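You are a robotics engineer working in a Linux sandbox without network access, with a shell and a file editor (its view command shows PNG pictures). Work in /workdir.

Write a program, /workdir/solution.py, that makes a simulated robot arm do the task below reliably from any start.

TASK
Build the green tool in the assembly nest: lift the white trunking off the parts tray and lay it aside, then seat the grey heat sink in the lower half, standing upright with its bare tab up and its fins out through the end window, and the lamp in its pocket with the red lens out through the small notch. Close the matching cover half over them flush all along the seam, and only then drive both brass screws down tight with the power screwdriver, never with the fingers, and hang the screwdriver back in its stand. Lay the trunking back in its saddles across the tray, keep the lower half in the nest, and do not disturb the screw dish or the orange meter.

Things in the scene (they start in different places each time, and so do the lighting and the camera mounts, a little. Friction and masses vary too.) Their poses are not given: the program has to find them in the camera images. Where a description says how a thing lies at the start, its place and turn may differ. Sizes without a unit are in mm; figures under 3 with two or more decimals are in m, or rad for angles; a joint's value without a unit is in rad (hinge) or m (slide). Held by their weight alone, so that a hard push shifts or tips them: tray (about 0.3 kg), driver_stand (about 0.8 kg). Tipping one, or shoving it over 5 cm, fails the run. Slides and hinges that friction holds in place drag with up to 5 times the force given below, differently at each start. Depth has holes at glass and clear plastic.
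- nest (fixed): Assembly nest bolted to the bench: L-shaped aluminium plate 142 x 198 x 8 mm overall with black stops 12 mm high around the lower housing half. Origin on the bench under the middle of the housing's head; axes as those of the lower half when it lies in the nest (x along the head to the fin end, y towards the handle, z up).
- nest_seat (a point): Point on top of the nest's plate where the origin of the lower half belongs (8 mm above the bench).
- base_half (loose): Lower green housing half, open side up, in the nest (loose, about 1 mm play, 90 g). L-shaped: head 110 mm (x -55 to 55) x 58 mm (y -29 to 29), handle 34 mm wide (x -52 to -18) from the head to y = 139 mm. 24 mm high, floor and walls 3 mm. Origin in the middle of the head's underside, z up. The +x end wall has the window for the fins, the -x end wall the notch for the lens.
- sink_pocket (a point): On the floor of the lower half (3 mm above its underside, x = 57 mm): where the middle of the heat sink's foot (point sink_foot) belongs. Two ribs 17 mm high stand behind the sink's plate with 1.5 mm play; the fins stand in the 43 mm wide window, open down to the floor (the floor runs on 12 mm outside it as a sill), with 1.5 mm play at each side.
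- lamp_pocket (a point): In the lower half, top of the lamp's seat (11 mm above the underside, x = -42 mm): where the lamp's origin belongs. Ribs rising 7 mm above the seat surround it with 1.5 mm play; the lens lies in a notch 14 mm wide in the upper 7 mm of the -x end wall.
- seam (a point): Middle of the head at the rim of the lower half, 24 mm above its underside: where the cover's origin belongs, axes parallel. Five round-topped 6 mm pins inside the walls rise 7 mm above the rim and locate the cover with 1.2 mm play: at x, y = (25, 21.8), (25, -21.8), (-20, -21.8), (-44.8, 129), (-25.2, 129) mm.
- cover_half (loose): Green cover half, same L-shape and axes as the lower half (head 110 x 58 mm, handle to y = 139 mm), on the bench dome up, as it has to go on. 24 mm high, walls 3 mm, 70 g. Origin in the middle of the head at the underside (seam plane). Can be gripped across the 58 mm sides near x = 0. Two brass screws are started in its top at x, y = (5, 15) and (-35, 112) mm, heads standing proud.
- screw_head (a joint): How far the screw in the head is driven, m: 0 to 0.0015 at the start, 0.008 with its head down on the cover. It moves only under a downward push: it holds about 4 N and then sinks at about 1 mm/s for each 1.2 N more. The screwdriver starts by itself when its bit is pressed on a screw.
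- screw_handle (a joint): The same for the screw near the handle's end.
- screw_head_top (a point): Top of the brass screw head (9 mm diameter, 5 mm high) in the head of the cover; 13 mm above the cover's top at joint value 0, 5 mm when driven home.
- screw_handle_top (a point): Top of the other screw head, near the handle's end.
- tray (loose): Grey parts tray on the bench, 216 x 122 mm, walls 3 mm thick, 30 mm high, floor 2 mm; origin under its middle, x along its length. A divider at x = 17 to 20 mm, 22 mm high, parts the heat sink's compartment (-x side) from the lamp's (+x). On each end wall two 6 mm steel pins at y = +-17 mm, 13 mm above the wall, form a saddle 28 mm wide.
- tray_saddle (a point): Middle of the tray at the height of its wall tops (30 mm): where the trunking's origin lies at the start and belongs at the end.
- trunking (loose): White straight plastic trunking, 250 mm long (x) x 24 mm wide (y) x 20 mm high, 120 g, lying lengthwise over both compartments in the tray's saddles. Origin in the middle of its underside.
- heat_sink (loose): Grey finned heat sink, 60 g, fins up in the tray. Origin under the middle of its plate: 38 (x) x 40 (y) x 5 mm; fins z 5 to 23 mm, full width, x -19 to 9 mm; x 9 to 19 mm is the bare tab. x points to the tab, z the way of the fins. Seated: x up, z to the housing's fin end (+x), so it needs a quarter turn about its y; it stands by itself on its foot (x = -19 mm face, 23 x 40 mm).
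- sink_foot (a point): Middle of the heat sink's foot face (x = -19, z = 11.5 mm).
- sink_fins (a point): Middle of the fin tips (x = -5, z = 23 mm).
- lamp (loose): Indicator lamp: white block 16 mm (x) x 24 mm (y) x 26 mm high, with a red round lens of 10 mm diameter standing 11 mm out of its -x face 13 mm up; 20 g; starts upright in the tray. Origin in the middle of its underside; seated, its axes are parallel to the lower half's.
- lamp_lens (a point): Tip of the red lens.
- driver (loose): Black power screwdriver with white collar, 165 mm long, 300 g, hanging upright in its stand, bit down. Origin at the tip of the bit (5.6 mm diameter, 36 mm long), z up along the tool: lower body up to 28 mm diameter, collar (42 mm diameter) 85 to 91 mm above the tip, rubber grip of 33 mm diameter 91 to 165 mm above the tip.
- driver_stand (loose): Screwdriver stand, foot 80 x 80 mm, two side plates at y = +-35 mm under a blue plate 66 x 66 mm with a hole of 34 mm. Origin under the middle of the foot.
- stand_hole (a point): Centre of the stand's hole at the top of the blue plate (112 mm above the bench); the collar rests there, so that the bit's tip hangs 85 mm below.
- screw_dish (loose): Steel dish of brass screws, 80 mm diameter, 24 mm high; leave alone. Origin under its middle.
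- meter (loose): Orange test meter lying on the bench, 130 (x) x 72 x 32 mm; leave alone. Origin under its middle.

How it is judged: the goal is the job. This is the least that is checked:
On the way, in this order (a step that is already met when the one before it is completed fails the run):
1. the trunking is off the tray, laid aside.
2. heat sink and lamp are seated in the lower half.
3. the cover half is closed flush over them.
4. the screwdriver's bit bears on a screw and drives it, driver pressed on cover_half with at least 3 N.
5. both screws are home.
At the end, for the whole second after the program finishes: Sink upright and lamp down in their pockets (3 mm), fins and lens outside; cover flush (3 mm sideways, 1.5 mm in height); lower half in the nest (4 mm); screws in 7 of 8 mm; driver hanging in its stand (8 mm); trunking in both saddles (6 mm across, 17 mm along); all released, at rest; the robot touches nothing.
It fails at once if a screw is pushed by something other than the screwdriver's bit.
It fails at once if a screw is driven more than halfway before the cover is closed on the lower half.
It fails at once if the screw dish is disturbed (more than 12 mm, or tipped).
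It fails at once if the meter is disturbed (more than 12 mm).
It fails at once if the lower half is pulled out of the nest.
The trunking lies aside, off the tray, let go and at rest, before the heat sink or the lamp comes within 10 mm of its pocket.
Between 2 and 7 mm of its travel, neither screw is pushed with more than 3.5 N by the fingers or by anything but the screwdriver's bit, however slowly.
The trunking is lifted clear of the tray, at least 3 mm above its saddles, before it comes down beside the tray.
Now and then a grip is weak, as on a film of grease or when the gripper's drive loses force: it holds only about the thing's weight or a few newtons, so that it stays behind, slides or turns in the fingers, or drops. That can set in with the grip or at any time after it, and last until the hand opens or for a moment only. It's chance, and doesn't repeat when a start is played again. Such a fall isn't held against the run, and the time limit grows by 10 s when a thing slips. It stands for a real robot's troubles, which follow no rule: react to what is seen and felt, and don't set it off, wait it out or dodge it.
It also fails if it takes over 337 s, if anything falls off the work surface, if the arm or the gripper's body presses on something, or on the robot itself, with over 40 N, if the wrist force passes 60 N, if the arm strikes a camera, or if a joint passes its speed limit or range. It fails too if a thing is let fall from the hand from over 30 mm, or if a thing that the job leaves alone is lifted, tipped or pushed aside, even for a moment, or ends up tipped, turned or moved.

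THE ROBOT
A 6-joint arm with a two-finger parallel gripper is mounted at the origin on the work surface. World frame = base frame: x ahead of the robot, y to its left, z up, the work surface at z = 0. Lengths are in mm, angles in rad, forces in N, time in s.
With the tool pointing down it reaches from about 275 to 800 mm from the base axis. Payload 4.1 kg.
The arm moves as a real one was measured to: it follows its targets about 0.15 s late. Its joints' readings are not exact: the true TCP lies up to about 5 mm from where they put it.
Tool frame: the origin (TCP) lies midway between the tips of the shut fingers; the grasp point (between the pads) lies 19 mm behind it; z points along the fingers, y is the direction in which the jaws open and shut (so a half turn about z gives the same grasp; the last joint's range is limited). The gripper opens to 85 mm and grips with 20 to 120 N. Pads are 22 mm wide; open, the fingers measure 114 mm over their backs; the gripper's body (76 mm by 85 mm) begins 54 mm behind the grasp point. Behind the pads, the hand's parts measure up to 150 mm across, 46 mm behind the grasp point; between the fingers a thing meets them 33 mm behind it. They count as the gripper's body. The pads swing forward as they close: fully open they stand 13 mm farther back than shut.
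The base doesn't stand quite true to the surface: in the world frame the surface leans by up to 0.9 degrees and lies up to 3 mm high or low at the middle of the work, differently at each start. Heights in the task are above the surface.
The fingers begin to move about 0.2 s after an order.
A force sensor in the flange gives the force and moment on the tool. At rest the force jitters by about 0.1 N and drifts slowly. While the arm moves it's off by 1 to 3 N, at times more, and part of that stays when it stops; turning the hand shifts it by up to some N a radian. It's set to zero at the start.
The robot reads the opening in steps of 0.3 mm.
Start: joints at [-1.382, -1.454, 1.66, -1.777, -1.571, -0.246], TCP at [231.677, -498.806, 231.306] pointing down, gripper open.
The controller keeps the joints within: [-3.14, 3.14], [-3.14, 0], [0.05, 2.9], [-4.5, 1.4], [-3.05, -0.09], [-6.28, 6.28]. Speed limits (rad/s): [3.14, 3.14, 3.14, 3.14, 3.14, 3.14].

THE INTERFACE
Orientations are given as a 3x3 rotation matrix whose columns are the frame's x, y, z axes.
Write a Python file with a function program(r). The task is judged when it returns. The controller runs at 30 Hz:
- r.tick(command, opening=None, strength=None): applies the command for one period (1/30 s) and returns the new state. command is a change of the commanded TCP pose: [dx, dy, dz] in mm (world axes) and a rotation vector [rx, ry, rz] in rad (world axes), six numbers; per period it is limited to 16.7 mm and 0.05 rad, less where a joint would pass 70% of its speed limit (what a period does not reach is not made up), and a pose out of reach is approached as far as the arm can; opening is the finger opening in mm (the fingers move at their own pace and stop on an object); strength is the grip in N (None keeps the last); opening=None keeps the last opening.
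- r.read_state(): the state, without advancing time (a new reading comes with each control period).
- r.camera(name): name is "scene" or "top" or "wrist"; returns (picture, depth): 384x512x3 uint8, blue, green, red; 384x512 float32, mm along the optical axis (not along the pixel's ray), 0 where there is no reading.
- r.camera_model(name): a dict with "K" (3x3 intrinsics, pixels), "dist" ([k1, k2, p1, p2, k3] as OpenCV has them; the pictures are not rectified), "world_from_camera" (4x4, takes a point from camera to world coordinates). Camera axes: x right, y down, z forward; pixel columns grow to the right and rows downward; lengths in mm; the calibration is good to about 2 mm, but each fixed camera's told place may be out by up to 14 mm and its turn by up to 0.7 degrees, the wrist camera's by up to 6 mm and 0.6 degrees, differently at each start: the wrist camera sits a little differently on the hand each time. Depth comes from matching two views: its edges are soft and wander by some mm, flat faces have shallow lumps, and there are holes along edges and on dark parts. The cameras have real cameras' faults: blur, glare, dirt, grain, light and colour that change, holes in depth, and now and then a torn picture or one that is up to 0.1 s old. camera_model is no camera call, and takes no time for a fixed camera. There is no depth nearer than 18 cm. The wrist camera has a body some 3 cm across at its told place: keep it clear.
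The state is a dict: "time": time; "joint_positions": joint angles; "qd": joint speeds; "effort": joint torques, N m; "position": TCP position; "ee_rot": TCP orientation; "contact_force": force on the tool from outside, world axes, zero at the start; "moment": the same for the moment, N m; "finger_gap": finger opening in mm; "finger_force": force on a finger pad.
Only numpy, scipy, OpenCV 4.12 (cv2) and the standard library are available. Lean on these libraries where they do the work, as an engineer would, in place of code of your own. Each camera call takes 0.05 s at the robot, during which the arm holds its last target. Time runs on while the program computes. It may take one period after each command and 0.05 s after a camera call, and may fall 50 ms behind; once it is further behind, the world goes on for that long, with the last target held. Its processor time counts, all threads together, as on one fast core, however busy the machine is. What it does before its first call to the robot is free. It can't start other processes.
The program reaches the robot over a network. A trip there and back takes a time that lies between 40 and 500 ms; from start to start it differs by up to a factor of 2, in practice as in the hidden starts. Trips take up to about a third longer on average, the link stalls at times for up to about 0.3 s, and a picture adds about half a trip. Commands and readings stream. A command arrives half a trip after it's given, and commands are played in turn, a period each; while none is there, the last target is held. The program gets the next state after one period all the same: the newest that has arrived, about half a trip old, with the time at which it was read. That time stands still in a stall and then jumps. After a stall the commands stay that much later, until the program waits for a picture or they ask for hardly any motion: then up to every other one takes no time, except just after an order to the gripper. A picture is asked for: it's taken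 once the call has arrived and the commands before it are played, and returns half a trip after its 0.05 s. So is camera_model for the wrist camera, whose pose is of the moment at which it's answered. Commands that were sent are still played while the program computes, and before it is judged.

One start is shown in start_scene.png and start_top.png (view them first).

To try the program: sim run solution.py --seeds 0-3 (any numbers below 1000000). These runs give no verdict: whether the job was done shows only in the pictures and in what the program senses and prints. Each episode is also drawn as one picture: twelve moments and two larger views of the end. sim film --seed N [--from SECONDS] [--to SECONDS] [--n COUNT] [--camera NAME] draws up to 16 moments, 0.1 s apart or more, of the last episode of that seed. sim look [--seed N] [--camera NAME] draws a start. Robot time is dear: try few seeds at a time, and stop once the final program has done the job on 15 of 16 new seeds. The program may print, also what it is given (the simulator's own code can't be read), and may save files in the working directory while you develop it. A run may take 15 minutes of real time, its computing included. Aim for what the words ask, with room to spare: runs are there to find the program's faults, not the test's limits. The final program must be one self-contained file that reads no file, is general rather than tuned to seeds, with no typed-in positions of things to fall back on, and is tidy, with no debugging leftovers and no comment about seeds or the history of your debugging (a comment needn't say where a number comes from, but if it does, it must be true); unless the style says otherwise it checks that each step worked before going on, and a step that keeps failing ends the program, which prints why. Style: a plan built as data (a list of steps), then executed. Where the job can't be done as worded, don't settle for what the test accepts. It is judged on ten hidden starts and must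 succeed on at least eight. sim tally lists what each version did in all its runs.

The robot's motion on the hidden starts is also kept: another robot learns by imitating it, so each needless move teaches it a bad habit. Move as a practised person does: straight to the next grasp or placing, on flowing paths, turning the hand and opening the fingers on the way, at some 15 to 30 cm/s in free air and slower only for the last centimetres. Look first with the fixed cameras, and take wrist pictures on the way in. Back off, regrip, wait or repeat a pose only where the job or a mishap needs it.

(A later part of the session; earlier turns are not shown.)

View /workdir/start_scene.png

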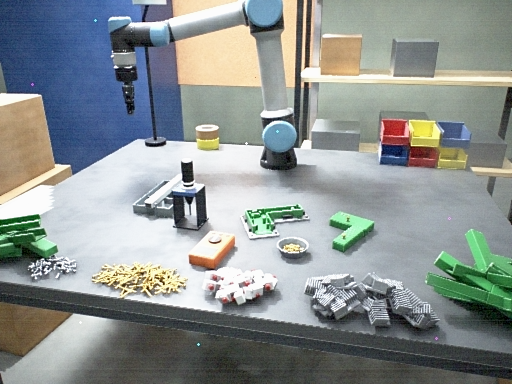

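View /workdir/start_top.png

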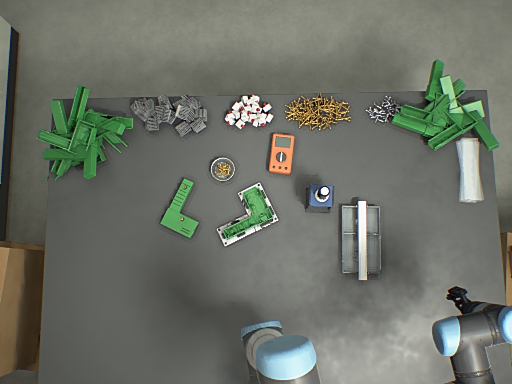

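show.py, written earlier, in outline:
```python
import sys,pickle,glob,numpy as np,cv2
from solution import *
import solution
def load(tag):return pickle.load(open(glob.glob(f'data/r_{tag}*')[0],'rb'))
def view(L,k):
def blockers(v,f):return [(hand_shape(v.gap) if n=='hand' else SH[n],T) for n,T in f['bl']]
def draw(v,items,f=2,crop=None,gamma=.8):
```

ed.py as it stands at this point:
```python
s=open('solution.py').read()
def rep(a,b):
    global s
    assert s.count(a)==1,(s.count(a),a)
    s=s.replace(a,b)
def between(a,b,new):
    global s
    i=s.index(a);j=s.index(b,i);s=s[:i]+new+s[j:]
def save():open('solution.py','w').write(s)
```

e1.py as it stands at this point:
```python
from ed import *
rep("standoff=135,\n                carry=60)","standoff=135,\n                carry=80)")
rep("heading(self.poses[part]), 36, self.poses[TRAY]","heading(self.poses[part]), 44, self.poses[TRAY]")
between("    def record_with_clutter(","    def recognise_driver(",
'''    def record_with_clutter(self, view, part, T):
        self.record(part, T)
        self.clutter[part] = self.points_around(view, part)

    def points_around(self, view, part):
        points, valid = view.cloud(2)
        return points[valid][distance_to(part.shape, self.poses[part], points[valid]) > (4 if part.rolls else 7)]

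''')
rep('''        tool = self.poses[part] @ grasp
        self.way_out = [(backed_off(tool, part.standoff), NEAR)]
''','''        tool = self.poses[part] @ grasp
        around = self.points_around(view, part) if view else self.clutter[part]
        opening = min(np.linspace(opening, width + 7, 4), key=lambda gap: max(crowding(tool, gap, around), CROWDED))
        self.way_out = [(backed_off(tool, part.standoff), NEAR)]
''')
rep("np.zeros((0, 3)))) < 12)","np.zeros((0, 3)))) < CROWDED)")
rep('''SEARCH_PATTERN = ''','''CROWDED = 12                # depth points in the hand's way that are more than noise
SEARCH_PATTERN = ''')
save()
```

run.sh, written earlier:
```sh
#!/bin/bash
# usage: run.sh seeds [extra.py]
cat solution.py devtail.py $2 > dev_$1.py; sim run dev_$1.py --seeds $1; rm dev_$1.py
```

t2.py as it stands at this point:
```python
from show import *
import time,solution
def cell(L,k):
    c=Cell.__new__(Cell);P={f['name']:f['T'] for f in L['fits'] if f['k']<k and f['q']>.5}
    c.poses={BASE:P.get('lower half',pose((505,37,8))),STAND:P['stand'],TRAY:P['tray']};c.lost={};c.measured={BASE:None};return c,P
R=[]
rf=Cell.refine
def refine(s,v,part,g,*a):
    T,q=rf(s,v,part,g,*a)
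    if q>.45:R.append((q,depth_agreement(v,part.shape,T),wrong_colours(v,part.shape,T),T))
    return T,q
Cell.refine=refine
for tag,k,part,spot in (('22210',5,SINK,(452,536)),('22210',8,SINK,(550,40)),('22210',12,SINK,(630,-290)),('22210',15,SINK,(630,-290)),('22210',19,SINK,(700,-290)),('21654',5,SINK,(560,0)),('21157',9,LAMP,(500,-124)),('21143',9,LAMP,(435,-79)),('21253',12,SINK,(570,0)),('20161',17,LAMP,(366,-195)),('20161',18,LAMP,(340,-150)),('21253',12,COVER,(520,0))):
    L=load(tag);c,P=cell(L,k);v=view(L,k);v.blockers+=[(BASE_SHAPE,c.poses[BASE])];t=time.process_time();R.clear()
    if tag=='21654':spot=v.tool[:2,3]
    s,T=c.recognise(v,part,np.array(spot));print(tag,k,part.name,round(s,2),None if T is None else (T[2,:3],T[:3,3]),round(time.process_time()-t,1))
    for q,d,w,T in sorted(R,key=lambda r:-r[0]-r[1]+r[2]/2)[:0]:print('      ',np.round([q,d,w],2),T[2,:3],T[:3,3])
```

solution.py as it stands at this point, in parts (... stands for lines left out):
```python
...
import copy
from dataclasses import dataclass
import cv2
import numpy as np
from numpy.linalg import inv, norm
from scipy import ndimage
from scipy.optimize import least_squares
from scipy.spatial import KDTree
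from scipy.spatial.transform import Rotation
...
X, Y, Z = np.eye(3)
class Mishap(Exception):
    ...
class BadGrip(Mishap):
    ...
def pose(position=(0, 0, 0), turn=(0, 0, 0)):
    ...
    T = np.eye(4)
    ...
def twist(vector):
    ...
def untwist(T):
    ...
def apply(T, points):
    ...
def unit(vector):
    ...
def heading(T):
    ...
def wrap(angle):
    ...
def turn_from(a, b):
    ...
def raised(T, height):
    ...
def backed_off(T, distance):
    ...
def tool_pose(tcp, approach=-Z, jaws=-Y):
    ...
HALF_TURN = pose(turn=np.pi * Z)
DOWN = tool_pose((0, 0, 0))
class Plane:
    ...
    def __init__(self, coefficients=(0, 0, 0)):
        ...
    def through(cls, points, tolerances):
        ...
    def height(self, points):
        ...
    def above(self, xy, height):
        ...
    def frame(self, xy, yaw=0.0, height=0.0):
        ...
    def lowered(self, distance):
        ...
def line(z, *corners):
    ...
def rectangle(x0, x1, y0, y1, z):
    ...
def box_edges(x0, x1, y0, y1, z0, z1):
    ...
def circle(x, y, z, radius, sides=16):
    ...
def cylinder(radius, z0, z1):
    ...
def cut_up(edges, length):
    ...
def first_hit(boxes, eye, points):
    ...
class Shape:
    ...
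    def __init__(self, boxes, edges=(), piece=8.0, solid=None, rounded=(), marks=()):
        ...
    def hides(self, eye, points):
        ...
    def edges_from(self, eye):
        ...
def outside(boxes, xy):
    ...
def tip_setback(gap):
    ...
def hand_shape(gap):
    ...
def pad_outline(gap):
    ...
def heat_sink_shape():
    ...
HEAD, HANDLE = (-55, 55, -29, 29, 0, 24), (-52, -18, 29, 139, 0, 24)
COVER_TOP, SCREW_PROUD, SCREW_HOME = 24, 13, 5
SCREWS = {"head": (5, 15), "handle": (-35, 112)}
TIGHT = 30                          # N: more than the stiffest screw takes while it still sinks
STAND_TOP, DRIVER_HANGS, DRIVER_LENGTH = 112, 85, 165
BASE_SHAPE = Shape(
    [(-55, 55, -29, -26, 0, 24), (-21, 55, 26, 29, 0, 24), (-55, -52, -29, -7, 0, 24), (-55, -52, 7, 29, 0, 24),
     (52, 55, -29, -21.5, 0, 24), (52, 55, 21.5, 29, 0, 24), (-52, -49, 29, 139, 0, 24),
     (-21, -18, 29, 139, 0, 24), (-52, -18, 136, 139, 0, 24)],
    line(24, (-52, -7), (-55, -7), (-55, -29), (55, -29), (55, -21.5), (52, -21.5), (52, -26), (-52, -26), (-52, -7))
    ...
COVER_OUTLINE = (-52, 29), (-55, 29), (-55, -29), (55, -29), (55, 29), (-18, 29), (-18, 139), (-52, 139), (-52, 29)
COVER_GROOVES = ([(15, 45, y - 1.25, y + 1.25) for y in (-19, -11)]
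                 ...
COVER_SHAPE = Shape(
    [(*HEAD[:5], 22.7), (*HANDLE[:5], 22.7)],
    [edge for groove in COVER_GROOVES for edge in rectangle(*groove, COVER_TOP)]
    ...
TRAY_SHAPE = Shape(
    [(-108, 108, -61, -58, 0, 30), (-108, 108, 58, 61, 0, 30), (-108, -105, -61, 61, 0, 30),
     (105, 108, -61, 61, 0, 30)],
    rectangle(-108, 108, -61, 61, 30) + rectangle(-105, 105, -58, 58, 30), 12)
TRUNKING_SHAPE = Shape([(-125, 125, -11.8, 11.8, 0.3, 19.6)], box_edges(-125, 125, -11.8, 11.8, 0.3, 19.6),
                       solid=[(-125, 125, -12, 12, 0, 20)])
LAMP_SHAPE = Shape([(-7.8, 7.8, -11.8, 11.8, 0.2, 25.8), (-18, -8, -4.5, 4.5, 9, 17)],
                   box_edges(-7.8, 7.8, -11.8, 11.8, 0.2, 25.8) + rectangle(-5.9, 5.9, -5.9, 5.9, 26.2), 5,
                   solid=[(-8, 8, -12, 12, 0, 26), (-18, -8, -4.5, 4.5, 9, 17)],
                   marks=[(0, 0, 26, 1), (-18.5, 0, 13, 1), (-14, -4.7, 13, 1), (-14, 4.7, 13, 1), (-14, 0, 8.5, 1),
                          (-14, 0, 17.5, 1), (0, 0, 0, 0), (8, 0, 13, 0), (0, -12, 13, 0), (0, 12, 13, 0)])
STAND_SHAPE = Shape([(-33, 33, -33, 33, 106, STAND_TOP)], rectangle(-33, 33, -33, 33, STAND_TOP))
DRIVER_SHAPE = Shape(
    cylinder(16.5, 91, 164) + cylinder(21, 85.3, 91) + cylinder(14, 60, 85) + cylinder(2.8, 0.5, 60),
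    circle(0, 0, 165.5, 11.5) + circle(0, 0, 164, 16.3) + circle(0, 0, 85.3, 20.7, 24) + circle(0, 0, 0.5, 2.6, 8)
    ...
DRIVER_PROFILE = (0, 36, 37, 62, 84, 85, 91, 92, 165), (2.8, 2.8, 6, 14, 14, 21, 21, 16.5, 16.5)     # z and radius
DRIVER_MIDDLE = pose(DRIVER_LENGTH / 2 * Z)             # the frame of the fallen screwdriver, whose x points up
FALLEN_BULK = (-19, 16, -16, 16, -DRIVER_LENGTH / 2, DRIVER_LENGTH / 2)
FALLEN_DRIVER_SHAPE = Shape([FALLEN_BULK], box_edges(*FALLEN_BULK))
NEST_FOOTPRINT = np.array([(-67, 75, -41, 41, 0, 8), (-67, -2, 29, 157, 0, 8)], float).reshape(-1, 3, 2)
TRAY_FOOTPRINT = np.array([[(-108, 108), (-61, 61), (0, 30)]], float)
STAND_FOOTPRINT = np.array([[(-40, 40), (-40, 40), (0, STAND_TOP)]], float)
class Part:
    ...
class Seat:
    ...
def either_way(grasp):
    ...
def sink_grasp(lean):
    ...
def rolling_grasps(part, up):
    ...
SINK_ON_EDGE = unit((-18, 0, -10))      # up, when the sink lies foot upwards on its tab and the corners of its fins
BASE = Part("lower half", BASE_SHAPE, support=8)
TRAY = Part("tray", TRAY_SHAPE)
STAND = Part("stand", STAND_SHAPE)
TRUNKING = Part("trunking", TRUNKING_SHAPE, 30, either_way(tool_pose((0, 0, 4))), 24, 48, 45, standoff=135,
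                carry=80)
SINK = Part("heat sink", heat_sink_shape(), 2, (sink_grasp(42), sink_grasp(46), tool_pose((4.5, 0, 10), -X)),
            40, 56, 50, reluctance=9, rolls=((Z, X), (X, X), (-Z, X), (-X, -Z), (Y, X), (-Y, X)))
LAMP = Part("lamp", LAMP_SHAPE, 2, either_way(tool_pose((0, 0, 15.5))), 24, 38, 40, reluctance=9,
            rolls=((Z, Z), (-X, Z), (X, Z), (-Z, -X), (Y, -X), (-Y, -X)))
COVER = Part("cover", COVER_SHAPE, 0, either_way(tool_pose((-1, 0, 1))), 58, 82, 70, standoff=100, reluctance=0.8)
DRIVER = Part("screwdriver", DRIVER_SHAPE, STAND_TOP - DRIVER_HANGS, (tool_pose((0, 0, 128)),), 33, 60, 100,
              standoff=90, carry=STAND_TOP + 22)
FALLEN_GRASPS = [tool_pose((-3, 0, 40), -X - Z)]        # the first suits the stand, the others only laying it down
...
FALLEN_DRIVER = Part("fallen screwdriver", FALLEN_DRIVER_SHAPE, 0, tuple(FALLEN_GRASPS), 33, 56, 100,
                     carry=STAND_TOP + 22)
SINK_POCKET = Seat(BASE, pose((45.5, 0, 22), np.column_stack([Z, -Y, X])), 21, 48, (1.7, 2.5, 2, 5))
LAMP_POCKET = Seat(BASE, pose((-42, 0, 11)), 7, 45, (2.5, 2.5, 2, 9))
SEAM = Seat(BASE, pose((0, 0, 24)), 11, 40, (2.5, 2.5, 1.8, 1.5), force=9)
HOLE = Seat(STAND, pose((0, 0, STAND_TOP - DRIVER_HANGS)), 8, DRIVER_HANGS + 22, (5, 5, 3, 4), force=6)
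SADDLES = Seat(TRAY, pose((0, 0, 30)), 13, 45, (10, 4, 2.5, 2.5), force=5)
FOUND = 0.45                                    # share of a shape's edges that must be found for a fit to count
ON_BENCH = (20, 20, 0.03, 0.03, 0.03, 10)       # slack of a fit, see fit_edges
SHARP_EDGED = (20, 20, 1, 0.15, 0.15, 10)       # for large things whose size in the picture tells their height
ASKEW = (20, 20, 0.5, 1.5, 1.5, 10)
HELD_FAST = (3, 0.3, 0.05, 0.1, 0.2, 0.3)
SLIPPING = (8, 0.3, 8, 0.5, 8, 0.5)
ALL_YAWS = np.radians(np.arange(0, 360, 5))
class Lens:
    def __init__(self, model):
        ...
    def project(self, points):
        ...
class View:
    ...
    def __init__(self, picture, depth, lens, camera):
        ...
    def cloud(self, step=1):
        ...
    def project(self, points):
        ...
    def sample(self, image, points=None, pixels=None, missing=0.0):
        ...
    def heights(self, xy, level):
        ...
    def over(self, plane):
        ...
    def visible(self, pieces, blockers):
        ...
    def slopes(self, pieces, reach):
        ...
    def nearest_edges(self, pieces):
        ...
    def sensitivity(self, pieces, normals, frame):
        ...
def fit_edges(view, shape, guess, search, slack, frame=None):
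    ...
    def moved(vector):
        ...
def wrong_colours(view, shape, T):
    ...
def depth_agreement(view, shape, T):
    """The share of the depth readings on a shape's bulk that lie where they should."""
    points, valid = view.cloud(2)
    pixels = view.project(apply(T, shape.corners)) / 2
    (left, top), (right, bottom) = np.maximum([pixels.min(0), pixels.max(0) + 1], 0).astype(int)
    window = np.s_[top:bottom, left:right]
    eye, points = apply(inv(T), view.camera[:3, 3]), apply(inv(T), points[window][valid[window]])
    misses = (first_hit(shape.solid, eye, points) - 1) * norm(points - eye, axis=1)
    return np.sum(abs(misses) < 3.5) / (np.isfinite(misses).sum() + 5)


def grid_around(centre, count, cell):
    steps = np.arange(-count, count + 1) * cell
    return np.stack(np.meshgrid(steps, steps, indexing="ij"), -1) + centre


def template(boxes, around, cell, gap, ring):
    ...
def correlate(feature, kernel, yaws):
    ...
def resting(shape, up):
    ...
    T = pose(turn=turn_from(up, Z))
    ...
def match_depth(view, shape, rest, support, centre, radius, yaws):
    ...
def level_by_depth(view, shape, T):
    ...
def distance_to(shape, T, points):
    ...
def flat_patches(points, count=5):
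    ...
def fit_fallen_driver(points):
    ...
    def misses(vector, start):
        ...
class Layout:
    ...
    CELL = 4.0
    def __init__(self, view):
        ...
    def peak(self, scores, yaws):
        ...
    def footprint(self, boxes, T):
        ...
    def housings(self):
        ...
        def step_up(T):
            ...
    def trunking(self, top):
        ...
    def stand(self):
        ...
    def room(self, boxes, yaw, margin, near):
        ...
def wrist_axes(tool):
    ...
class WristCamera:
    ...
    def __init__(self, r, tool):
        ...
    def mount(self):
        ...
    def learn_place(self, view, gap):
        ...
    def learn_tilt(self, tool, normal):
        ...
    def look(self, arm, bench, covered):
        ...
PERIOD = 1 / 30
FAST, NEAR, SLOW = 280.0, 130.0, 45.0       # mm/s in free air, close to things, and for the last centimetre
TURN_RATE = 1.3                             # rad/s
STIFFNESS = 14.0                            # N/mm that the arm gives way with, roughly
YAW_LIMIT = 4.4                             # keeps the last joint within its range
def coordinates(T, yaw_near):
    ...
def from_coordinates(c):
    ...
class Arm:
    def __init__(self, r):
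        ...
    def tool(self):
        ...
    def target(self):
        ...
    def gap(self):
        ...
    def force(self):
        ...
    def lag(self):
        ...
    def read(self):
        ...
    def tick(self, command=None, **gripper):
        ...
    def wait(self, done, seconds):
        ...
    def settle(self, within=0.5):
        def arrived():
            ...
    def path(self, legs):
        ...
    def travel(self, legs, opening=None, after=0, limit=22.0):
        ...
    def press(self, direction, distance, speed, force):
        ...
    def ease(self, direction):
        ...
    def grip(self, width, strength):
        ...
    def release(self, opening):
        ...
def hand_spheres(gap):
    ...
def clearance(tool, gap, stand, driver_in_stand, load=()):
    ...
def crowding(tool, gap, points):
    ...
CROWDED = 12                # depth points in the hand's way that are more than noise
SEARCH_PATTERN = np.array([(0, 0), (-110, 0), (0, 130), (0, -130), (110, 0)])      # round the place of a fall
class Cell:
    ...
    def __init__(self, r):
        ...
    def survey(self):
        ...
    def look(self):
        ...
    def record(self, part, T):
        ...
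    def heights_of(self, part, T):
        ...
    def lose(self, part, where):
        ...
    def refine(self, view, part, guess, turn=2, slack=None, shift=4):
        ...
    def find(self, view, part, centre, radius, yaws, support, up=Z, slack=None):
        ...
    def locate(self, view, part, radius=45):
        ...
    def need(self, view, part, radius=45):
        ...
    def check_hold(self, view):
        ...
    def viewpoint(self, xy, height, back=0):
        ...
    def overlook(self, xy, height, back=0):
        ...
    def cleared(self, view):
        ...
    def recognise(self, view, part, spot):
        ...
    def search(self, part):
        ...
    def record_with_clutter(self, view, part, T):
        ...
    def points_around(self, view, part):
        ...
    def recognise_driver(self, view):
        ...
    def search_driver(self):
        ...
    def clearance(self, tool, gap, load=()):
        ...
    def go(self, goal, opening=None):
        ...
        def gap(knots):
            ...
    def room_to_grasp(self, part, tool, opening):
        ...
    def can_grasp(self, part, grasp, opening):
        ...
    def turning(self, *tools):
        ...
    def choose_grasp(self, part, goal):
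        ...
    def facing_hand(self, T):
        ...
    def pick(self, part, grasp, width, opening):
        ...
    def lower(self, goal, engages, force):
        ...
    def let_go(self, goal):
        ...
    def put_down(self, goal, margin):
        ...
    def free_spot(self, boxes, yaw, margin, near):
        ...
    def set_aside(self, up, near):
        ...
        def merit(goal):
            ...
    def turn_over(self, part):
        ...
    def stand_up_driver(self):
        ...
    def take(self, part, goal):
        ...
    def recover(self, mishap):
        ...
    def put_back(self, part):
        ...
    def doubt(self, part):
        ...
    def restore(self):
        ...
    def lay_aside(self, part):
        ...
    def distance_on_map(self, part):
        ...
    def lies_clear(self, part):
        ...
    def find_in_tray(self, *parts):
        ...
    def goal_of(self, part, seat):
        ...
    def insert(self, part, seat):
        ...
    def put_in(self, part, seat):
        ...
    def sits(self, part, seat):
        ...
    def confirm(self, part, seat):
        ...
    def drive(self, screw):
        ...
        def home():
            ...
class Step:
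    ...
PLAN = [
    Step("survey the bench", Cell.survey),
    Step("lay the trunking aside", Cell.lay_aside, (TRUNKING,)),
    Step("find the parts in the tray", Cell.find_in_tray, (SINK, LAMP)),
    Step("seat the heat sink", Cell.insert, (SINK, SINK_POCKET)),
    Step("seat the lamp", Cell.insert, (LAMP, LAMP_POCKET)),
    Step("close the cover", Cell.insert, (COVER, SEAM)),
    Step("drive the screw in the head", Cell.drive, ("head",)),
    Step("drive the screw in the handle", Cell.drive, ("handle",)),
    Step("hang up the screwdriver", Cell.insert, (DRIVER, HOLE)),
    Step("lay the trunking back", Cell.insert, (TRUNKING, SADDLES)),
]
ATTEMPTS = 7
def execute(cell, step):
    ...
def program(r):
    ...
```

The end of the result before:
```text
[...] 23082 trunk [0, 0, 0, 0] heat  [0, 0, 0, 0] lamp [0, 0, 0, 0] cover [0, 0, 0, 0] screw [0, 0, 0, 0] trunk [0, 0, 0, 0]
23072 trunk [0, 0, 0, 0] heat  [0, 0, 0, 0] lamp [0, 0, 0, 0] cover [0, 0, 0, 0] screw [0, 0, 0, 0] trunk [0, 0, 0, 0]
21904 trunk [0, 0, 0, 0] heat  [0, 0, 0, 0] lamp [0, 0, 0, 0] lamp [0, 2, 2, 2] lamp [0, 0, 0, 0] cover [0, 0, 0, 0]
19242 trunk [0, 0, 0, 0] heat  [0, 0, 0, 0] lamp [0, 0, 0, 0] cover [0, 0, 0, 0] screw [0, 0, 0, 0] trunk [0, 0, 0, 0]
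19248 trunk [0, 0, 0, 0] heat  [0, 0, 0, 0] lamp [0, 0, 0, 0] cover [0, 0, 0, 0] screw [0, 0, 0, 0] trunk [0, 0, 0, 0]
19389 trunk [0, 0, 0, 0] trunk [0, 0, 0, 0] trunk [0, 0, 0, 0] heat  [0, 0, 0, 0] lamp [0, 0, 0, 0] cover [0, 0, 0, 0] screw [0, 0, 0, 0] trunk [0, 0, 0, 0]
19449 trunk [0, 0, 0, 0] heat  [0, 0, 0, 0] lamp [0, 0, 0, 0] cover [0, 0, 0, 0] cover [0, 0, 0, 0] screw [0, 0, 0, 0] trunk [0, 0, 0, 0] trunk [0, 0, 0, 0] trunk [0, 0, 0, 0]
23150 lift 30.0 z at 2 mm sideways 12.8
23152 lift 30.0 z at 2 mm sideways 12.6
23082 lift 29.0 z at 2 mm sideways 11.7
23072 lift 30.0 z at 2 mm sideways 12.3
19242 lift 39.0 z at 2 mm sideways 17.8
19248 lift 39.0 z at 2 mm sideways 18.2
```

```bash
cd /workdir && awk 'length>120{print FILENAME": "FNR": "length}' solution.py; cp solution.py final_b.py; sim run solution.py --seeds 103-106
```

```text
seed 103: ran (90.93 s, 1.29 s of it while the program computed)
  peaks (forces smoothed over 0.04 s; joint_speed as a share of its limit): {'wrist_N': 30.85, 'joint_speed': 0.62}
  printed:
       0.9 s  done: survey the bench
      13.3 s  done: lay the trunking aside
      13.3 s  done: find the parts in the tray
      26.7 s  done: seat the heat sink
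      39.8 s  done: seat the lamp
      51.5 s  done: close the cover
      63.6 s  done: drive the screw in the head
      70.7 s  done: drive the screw in the handle
      78.1 s  done: hang up the screwdriver
      89.6 s  done: lay the trunking back
    The tool is assembled.
seed 104: ran (107.0 s, 2.06 s of it while the program computed)
  peaks (forces smoothed over 0.04 s; joint_speed as a share of its limit): {'wrist_N': 32.76, 'joint_speed': 0.54}
  printed:
       1.2 s  done: survey the bench
      12.5 s  done: lay the trunking aside
      12.5 s  done: find the parts in the tray
      40.1 s  done: seat the heat sink
      53.0 s  done: seat the lamp
      65.2 s  done: close the cover
      76.9 s  done: drive the screw in the head
      83.6 s  done: drive the screw in the handle
      91.8 s  done: hang up the screwdriver
     105.6 s  done: lay the trunking back
    The tool is assembled.
seed 105: ran (86.33 s, 1.07 s of it while the program computed)
  peaks (forces smoothed over 0.04 s; joint_speed as a share of its limit): {'wrist_N': 30.14, 'joint_speed': 0.55}
  printed:
       0.7 s  done: survey the bench
      13.0 s  done: lay the trunking aside
      13.0 s  done: find the parts in the tray
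      27.3 s  done: seat the heat sink
      40.1 s  done: seat the lamp
      50.8 s  done: close the cover
      61.0 s  done: drive the screw in the head
      67.3 s  done: drive the screw in the handle
      74.1 s  done: hang up the screwdriver
      85.0 s  done: lay the trunking back
    The tool is assembled.
seed 106: ran (97.07 s, 1.2 s of it while the program computed)
  peaks (forces smoothed over 0.04 s; joint_speed as a share of its limit): {'wrist_N': 30.53, 'joint_speed': 0.45}
  printed:
       1.2 s  done: survey the bench
      12.1 s  done: lay the trunking aside
      12.1 s  done: find the parts in the tray
      16.8 s  seat the heat sink: the part slipped out of the fingers
      29.9 s  done: seat the heat sink
      41.4 s  done: seat the lamp
      53.9 s  done: close the cover
      65.4 s  done: drive the screw in the head
      71.6 s  done: drive the screw in the handle
      78.7 s  done: hang up the screwdriver
      84.6 s  lay the trunking back: the part slipped out of the fingers
      95.7 s  done: lay the trunking back
    The tool is assembled.
seed 103 drawn, picture: /workdir/pics/film_53_103.png
seed 104 drawn, picture: /workdir/pics/film_53_104.png
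seed 105 drawn, picture: /workdir/pics/film_53_105.png
seed 106 drawn, picture: /workdir/pics/film_53_106.png
4 run
```

View /workdir/pics/film_53_104.png

```bash
cd /workdir && sim film --seed 104 --from 62 --to 92 --n 16 --camera wrist; sim tally | tail -3
```

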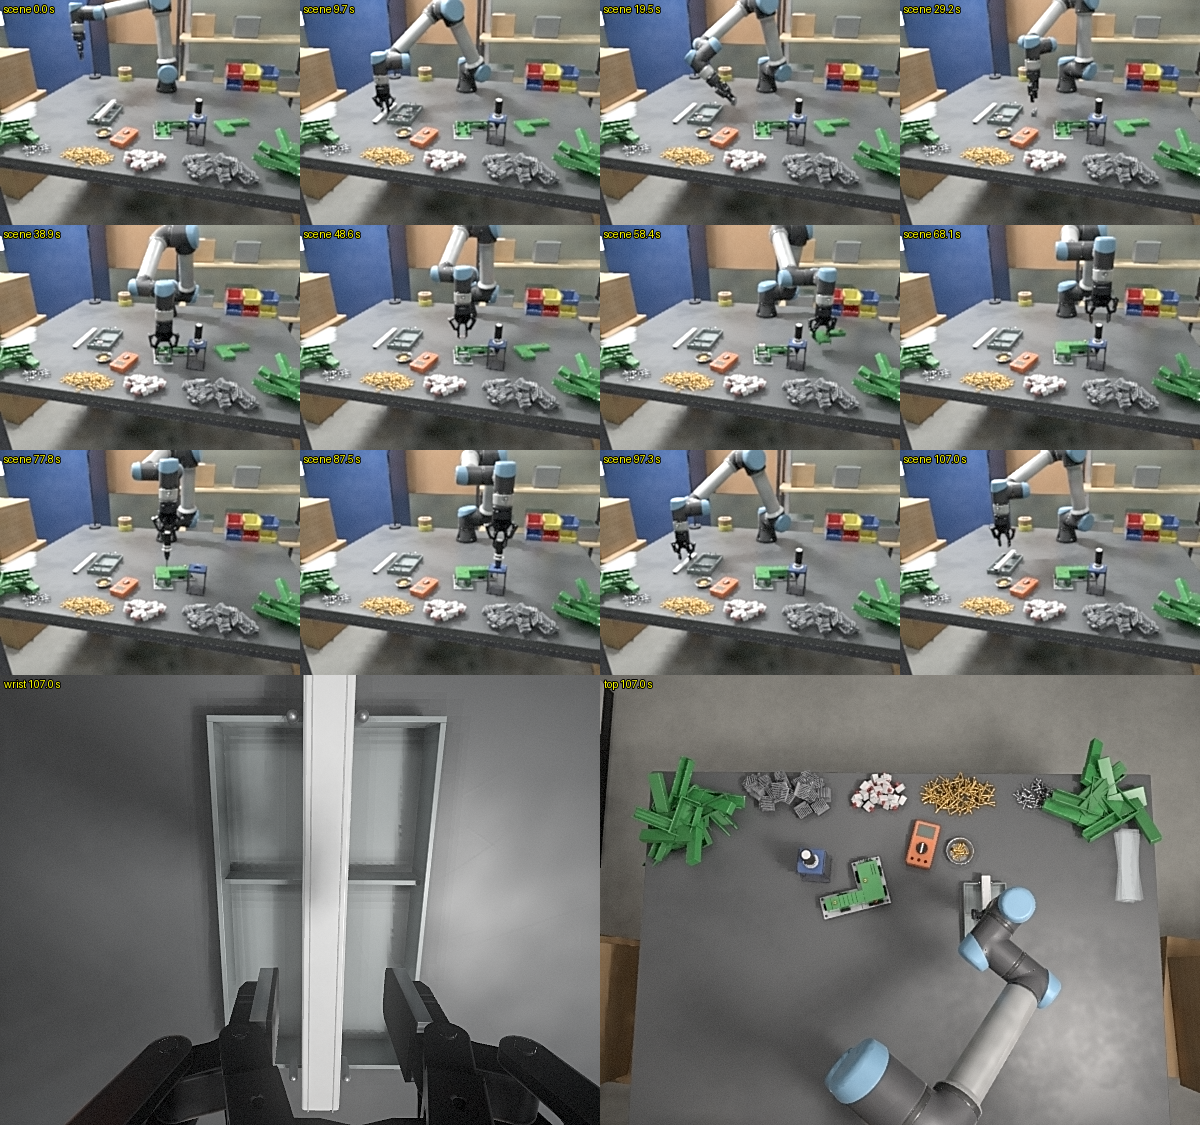

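```text
picture: /workdir/pics/part_4_104.png
version 19, dev_103.py: 1 runs, on seeds 103; peak wrist force 8 N, highest fall 0 mm, largest shift of a thing to be left alone 0 mm
version 20, dev_103.py: 1 runs, on seeds 103; peak wrist force 61 N, highest fall 0 mm, largest shift of a thing to be left alone 0 mm
version 21, solution.py as it stands: 4 runs, on seeds 103-106; peak wrist force 33 N, highest fall 0 mm, largest shift of a thing to be left alone 0 mm
```

View /workdir/pics/part_4_104.png

```bash
cd /workdir && sim run solution.py --seeds 107-110 | grep -v "done:"
```

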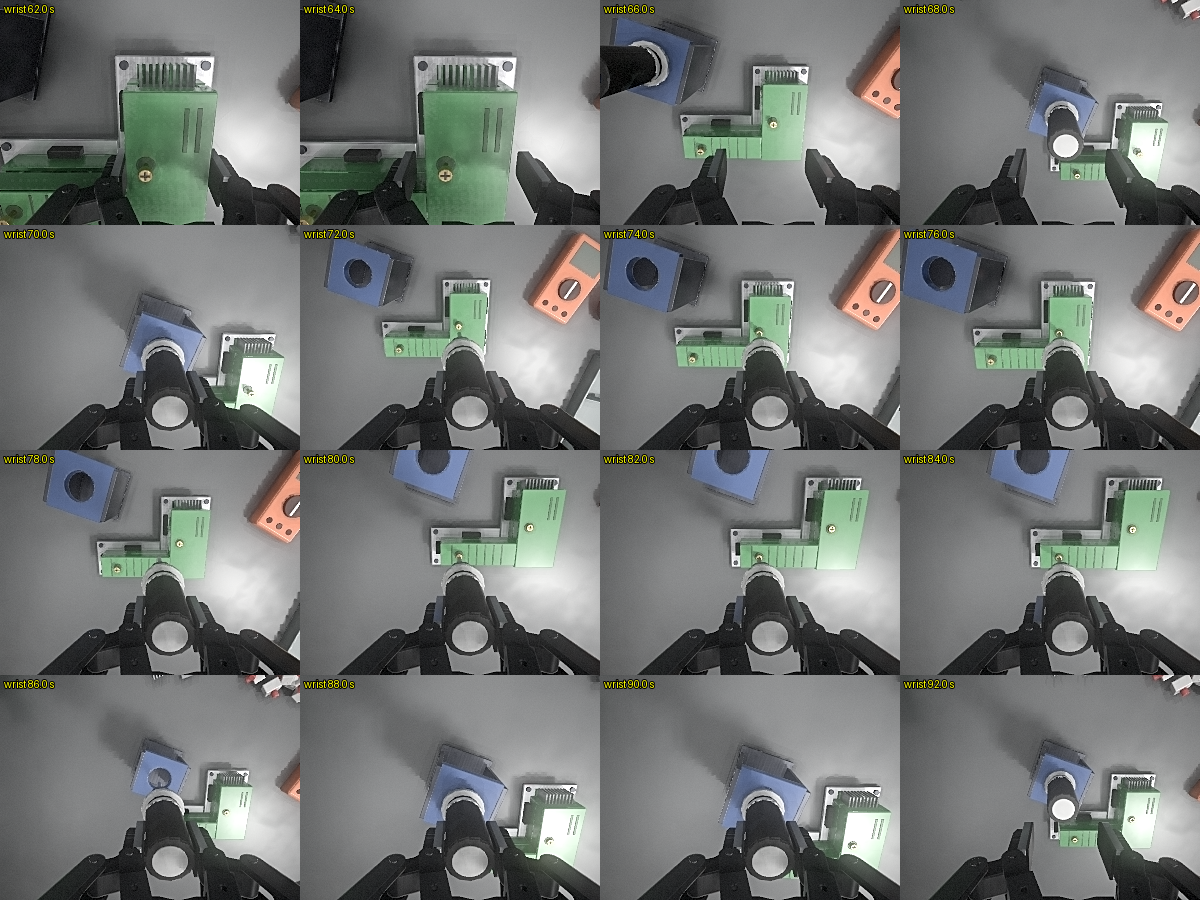

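```text
seed 107: ran (86.93 s, 1.01 s of it while the program computed)
  peaks (forces smoothed over 0.04 s; joint_speed as a share of its limit): {'wrist_N': 32.93, 'joint_speed': 0.51}
  printed:
    The tool is assembled.
seed 108: ran (91.39 s, 0.94 s of it while the program computed)
  peaks (forces smoothed over 0.04 s; joint_speed as a share of its limit): {'wrist_N': 31.6, 'joint_speed': 0.61}
  printed:
    The tool is assembled.
seed 109: ran (111.02 s, 1.5 s of it while the program computed)
  peaks (forces smoothed over 0.04 s; joint_speed as a share of its limit): {'wrist_N': 30.65, 'joint_speed': 0.6}
  printed:
      94.3 s  lay the trunking back: the trunking has slid 5 mm and turned 0 degrees in the fingers
    The tool is assembled.
seed 110: ran (89.61 s, 1.18 s of it while the program computed)
  peaks (forces smoothed over 0.04 s; joint_speed as a share of its limit): {'wrist_N': 31.4, 'joint_speed': 0.43}
  printed:
    The tool is assembled.
seed 107 drawn, picture: /workdir/pics/film_57_107.png
seed 108 drawn, picture: /workdir/pics/film_57_108.png
seed 109 drawn, picture: /workdir/pics/film_57_109.png
seed 110 drawn, picture: /workdir/pics/film_57_110.png
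4 run
```

```bash
cd /workdir && sim film --seed 109 --from 88 --to 97 --n 16 --camera wrist; sim run solution.py --seeds 111-114 | grep -v "done:"
```

```text
picture: /workdir/pics/part_5_109.png
seed 111: ran (91.37 s, 0.93 s of it while the program computed)
  peaks (forces smoothed over 0.04 s; joint_speed as a share of its limit): {'wrist_N': 32.11, 'joint_speed': 0.56}
  printed:
    The tool is assembled.
seed 112: ran (115.27 s, 1.38 s of it while the program computed)
  peaks (forces smoothed over 0.04 s; joint_speed as a share of its limit): {'wrist_N': 34.37, 'joint_speed': 0.57}
  printed:
      66.0 s  drive the screw in the head: the head screw did not come tight
    The tool is assembled.
seed 113: ran (94.61 s, 1.1 s of it while the program computed)
  peaks (forces smoothed over 0.04 s; joint_speed as a share of its limit): {'wrist_N': 31.15, 'joint_speed': 0.62}
  printed:
    The tool is assembled.
seed 114: ran (145.61 s, 4.36 s of it while the program computed)
  peaks (forces smoothed over 0.04 s; joint_speed as a share of its limit): {'wrist_N': 31.17, 'joint_speed': 0.65}
  printed:
      29.1 s  seat the heat sink: the heat sink catches 10.4 mm above its seat
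      80.8 s  seat the lamp: the part slipped out of the fingers
    The tool is assembled.
seed 111 drawn, picture: /workdir/pics/film_61_111.png
seed 112 drawn, picture: /workdir/pics/film_61_112.png
seed 113 drawn, picture: /workdir/pics/film_61_113.png
seed 114 drawn, picture: /workdir/pics/film_61_114.png
4 run
```

View /workdir/pics/part_5_109.png

```bash
cd /workdir && sim film --seed 114 --from 17 --to 32 --n 16 --camera wrist; sim film --seed 114 --from 32 --to 92 --n 16 --camera wrist; sim tally | tail -1
```

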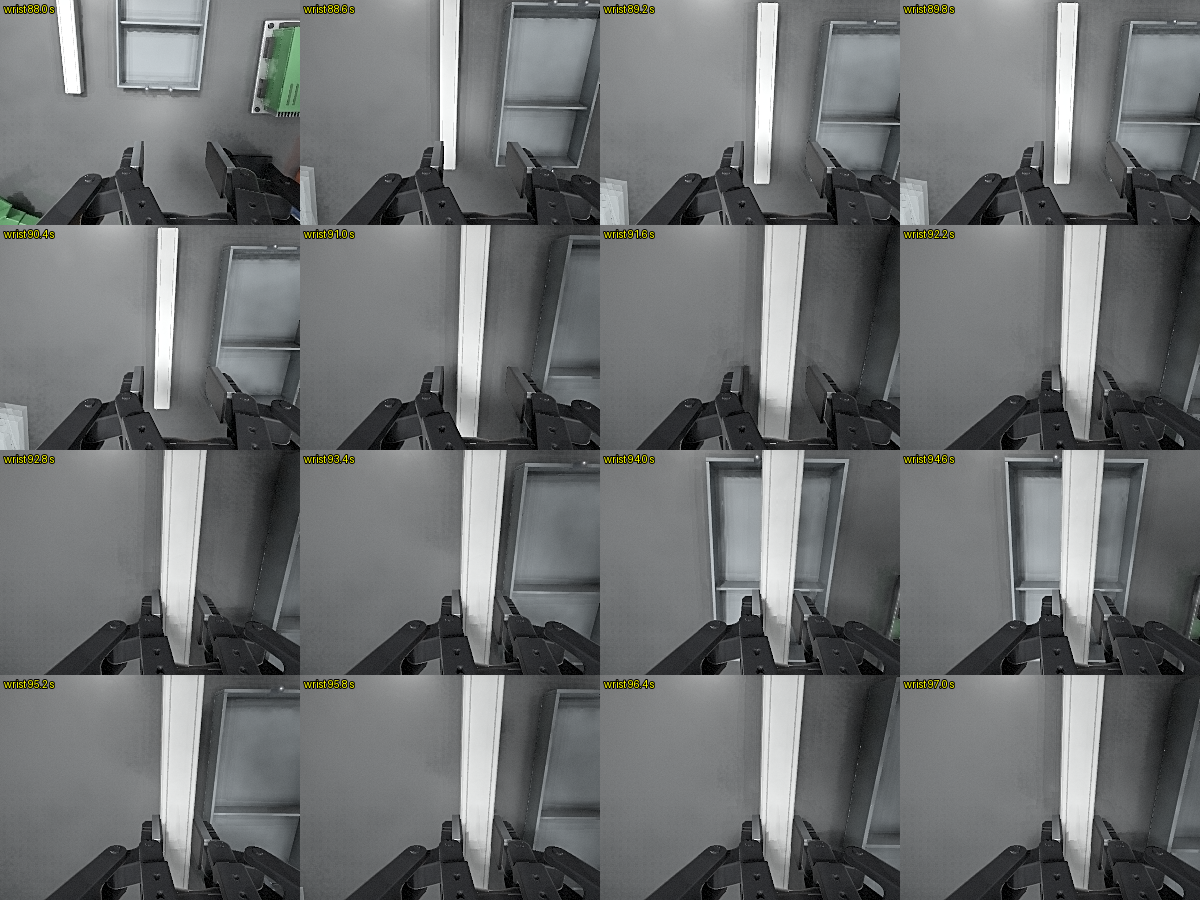

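```text
picture: /workdir/pics/part_6_114.png
picture: /workdir/pics/part_7_114.png
version 21, solution.py as it stands: 12 runs, on seeds 103-114; peak wrist force 34 N, highest fall 1 mm, largest shift of a thing to be left alone 0 mm
```

View /workdir/pics/part_6_114.png

View /workdir/pics/part_7_114.png

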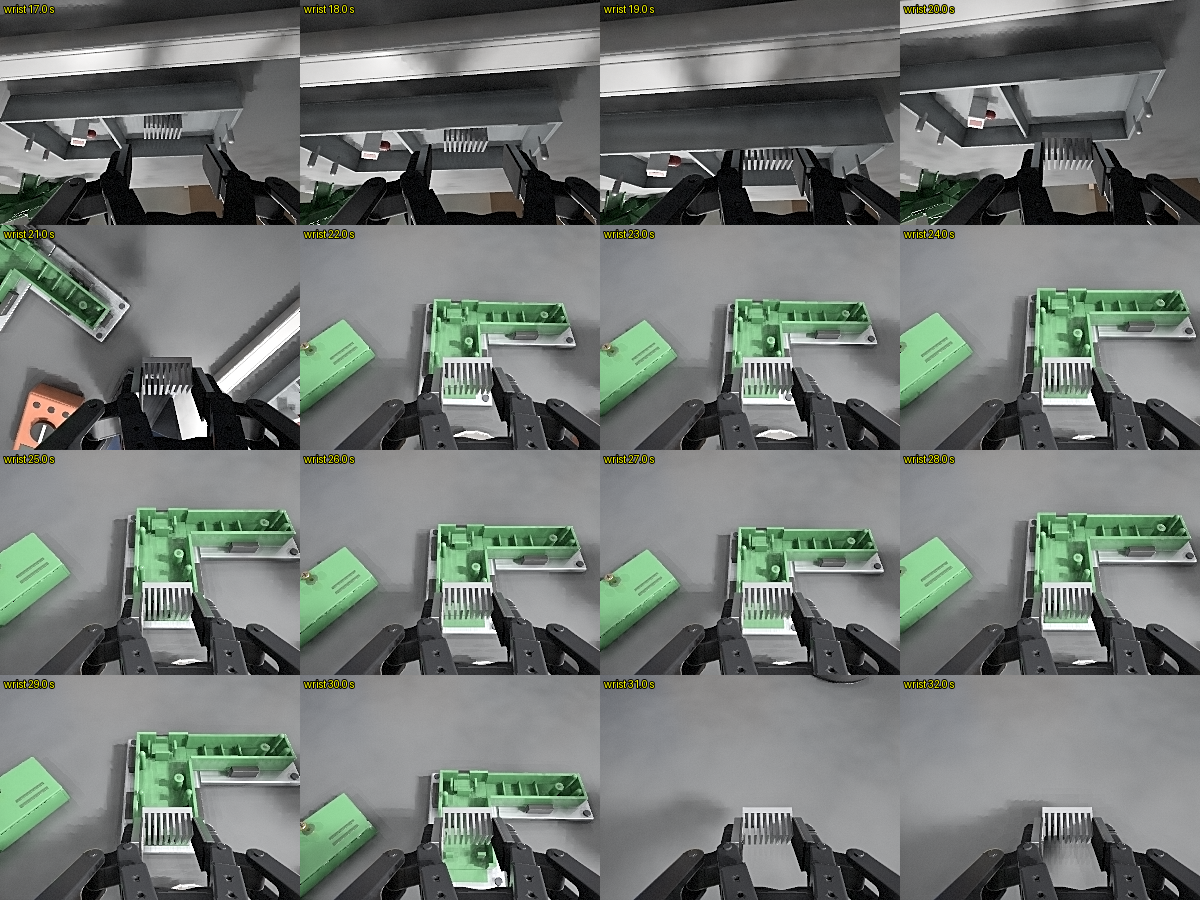

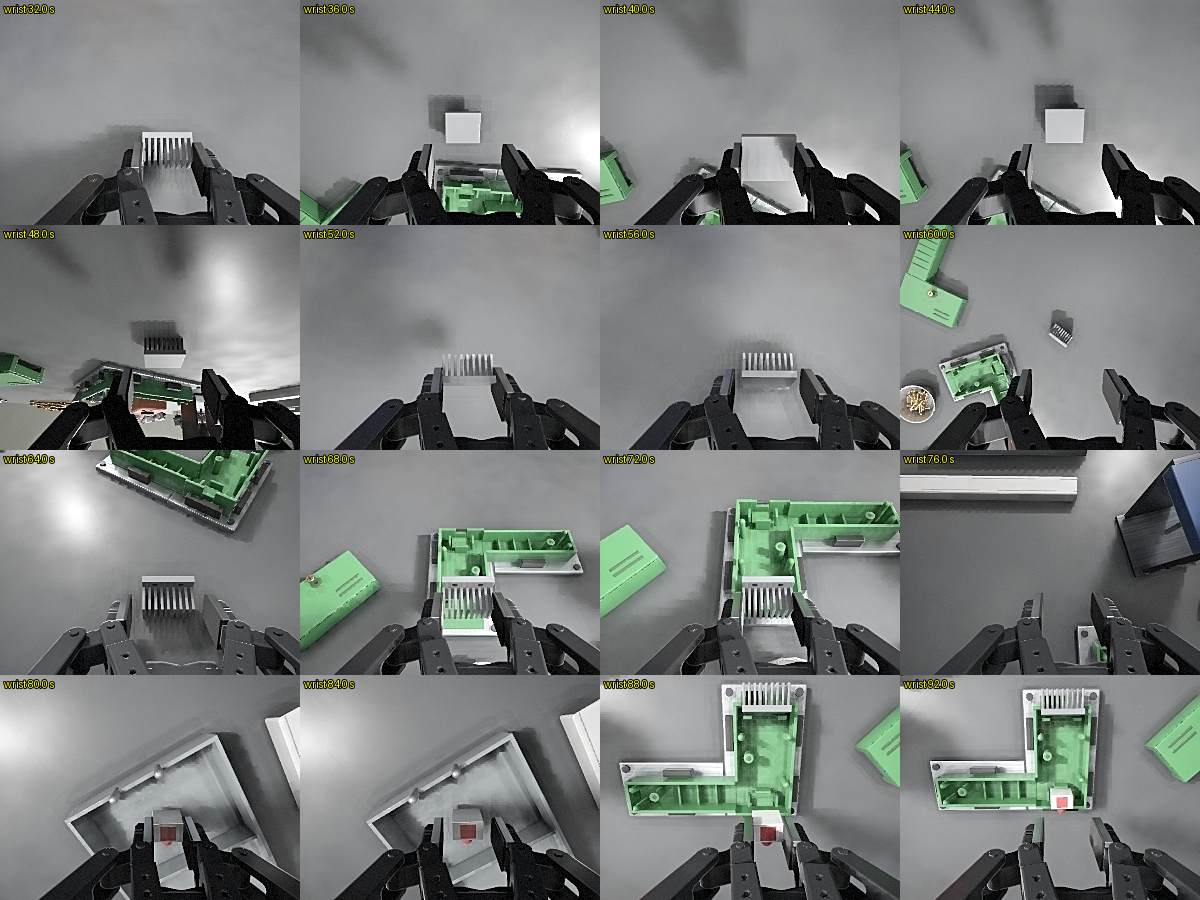

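```bash
cd /workdir && echo 'del PLAN[3:]' > xf.py; ./run.sh 114 xf.py | grep log; cat > t8.py <<'E'
from show import *
ims=[]
for f in sorted(glob.glob('data/r_*')):
    L=pickle.load(open(f,'rb'))
    if not L['fits'] or 'bl' not in L['fits'][-1]:continue
    fs=[x for x in L['fits'] if x['name']=='heat sink']
    if not fs:continue
    k=fs[0]['k'];fs=[x for x in fs if x['k']==k]
    if len(fs)!=2:continue
    v=view(L,k);fs.sort(key=lambda x:-x['T'][1,0])
    def step(T):
        p,ok=v.cloud();l=apply(inv(T),p[ok]);m=(abs(l[:,0]-15.5)<2.5)&(abs(l[:,1])<16)&(l[:,2]<10);return round(float(np.median(l[m,2])),1) if m.any() else None,int(m.sum())
    print(f[7:12],[(round(np.degrees(heading(x['T']))),round(x['q'],2),round(float(depth_agreement(v,SINK.shape,x['T'])),2),step(x['T'])) for x in fs])
    c=v.project(fs[0]['T'][:3,3][None])[0].astype(int);box=(c[0]-40,c[1]-40,c[0]+40,c[1]+40)
    p,ok=v.cloud();h=np.clip(v.bench.height(p),0,25)*10*ok;im=cv2.applyColorMap(h.astype(np.uint8),cv2.COLORMAP_JET);im[~ok]=0
    ims.append(np.hstack([draw(v,[],3,box),cv2.resize(im[box[1]:box[3],box[0]:box[2]],None,fx=3,fy=3)]))
cv2.imwrite('m.png',tile(ims[-20:],4))
E
python3 t8.py
```

```text
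    log 25897_83_781 real 61
19242 [(75, 0.77, 0.87, (5.1, 228)), (-105, 0.77, 0.72, (0.7, 180))]
19248 [(75, 0.8, 0.86, (5.3, 228)), (-106, 0.73, 0.71, (0.2, 180))]
19389 [(102, 0.81, 0.86, (5.1, 228)), (-78, 0.76, 0.61, (0.1, 225))]
19449 [(89, 0.88, 0.86, (5.1, 221)), (-91, 0.79, 0.69, (0.0, 219))]
20065 [(87, 0.88, 0.6, (5.1, 276)), (-93, 0.8, 0.41, (0.1, 219))]
20161 [(91, 0.73, 0.72, (4.9, 232)), (-89, 0.67, 0.57, (0.2, 205))]
21143 [(90, 0.81, 0.85, (5.3, 228)), (-90, 0.74, 0.68, (-0.1, 222))]
21157 [(87, 0.74, 0.81, (5.0, 232)), (-93, 0.69, 0.65, (0.3, 207))]
21253 [(86, 0.81, 0.87, (5.2, 220)), (-94, 0.78, 0.7, (0.1, 212))]
21654 [(79, 0.69, 0.69, (5.1, 230)), (-101, 0.68, 0.63, (0.2, 212))]
21904 [(87, 0.72, 0.83, (5.1, 230)), (-93, 0.69, 0.69, (0.4, 196))]
22210 [(97, 0.89, 0.84, (5.1, 231)), (-83, 0.81, 0.67, (-0.0, 231))]
23072 [(102, 0.76, 0.85, (5.0, 226)), (-78, 0.74, 0.68, (0.3, 225))]
23082 [(90, 0.77, 0.86, (5.1, 217)), (-90, 0.7, 0.71, (0.4, 194))]
23150 [(101, 0.84, 0.87, (5.1, 215)), (-79, 0.8, 0.69, (0.0, 221))]
23152 [(99, 0.87, 0.86, (5.1, 229)), (-81, 0.8, 0.69, (0.2, 222))]
23856 [(87, 0.8, 0.88, (5.0, 223)), (-93, 0.79, 0.73, (0.4, 183))]
24015 [(88, 0.87, 0.9, (5.0, 217)), (-93, 0.79, 0.73, (0.2, 209))]
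25897 [(75, 0.67, 0.73, (5.1, 226)), (-105, 0.74, 0.71, (0.3, 196))]
```

```bash
cd /workdir && cat > e1.py <<'E'
from ed import *
rep('''    """The share of the depth readings on a shape's bulk that lie where they should."""''',
'''    """The share of the depth readings on a shape's bulk that lie where they should; small boxes count in full."""''')
between("    misses = (first_hit(shape.solid","def grid_around",
'''    hits = np.array([first_hit(box[None], eye, points) for box in shape.solid])
    right = abs(hits.min(0) - 1) * norm(points - eye, axis=1) < 3.5
    seen = (hits == hits.min(0)) & np.isfinite(hits)
    weights = np.minimum(seen.sum(1), 25)
    return weights @ ((seen & right).sum(1) / np.maximum(seen.sum(1), 1)) / (weights.sum() + 1)


''')
save()
E
python3 e1.py; python3 t8.py | cut -c1-110; cat > t2b.py <<'E'
exec(open('t2.py').read().replace("('21654',5,SINK,(560,0)),",""))
E
OMP_NUM_THREADS=1 OPENBLAS_NUM_THREADS=1 python3 t2b.py
```

```text
19242 [(75, 0.77, 0.9, (5.1, 228)), (-105, 0.77, 0.53, (0.7, 180))]
19248 [(75, 0.8, 0.89, (5.3, 228)), (-106, 0.73, 0.51, (0.2, 180))]
19389 [(102, 0.81, 0.88, (5.1, 228)), (-78, 0.76, 0.45, (0.1, 225))]
19449 [(89, 0.88, 0.89, (5.1, 221)), (-91, 0.79, 0.51, (0.0, 219))]
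20065 [(87, 0.88, 0.72, (5.1, 276)), (-93, 0.8, 0.27, (0.1, 219))]
20161 [(91, 0.73, 0.78, (4.9, 232)), (-89, 0.67, 0.41, (0.2, 205))]
21143 [(90, 0.81, 0.88, (5.3, 228)), (-90, 0.74, 0.51, (-0.1, 222))]
21157 [(87, 0.74, 0.86, (5.0, 232)), (-93, 0.69, 0.48, (0.3, 207))]
21253 [(86, 0.81, 0.9, (5.2, 220)), (-94, 0.78, 0.51, (0.1, 212))]
21654 [(79, 0.69, 0.76, (5.1, 230)), (-101, 0.68, 0.44, (0.2, 212))]
21904 [(87, 0.72, 0.88, (5.1, 230)), (-93, 0.69, 0.53, (0.4, 196))]
22210 [(97, 0.89, 0.87, (5.1, 231)), (-83, 0.81, 0.5, (-0.0, 231))]
23072 [(102, 0.76, 0.89, (5.0, 226)), (-78, 0.74, 0.5, (0.3, 225))]
23082 [(90, 0.77, 0.9, (5.1, 217)), (-90, 0.7, 0.51, (0.4, 194))]
23150 [(101, 0.84, 0.9, (5.1, 215)), (-79, 0.8, 0.51, (0.0, 221))]
23152 [(99, 0.87, 0.9, (5.1, 229)), (-81, 0.8, 0.51, (0.2, 222))]
23856 [(87, 0.8, 0.91, (5.0, 223)), (-93, 0.79, 0.55, (0.4, 183))]
24015 [(88, 0.87, 0.92, (5.0, 217)), (-93, 0.79, 0.54, (0.2, 209))]
25897 [(75, 0.67, 0.78, (5.1, 226)), (-105, 0.74, 0.51, (0.3, 196))]
22210 5 heat sink 2.12 (array([ 1.  , -0.01,  0.  ]), array([452.11, 534.4 ,  20.78])) 2.9
22210 8 heat sink 1.58 (array([ 1.  , -0.01, -0.01]), array([607.65,  29.22,  25.37])) 6.8
22210 12 heat sink 2.35 (array([-0.88, -0.02, -0.48]), array([ 623.03, -294.73,   28.13])) 3.3
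22210 15 heat sink 2.29 (array([-0.88, -0.02, -0.48]), array([ 623.02, -294.61,   28.15])) 2.9
22210 19 heat sink 2.25 (array([-0.88, -0.02, -0.48]), array([ 623.02, -294.11,   28.04])) 3.2
21157 9 lamp 1.69 (array([ 0.94, -0.02, -0.35]), array([ 503.97, -124.97,   48.61])) 14.5
21143 9 lamp 2.32 (array([ 0.01, -0.02,  1.  ]), array([435.28, -80.04,  22.38])) 19.6
21253 12 heat sink 2.33 (array([ 1.  ,  0.01, -0.  ]), array([570.9 ,   0.24,  31.73])) 9.2
20161 17 lamp 2.05 (array([ 0.  , -0.01, -1.  ]), array([ 319.64, -194.94,   30.31])) 4.3
20161 18 lamp 2.16 (array([-1.  ,  0.  ,  0.01]), array([ 333.51, -172.26,   12.29])) 3.8
21253 12 cover 2.22 (array([0.03, 0.05, 1.  ]), array([ 483.9 , -155.13,    5.15])) 9.3
```

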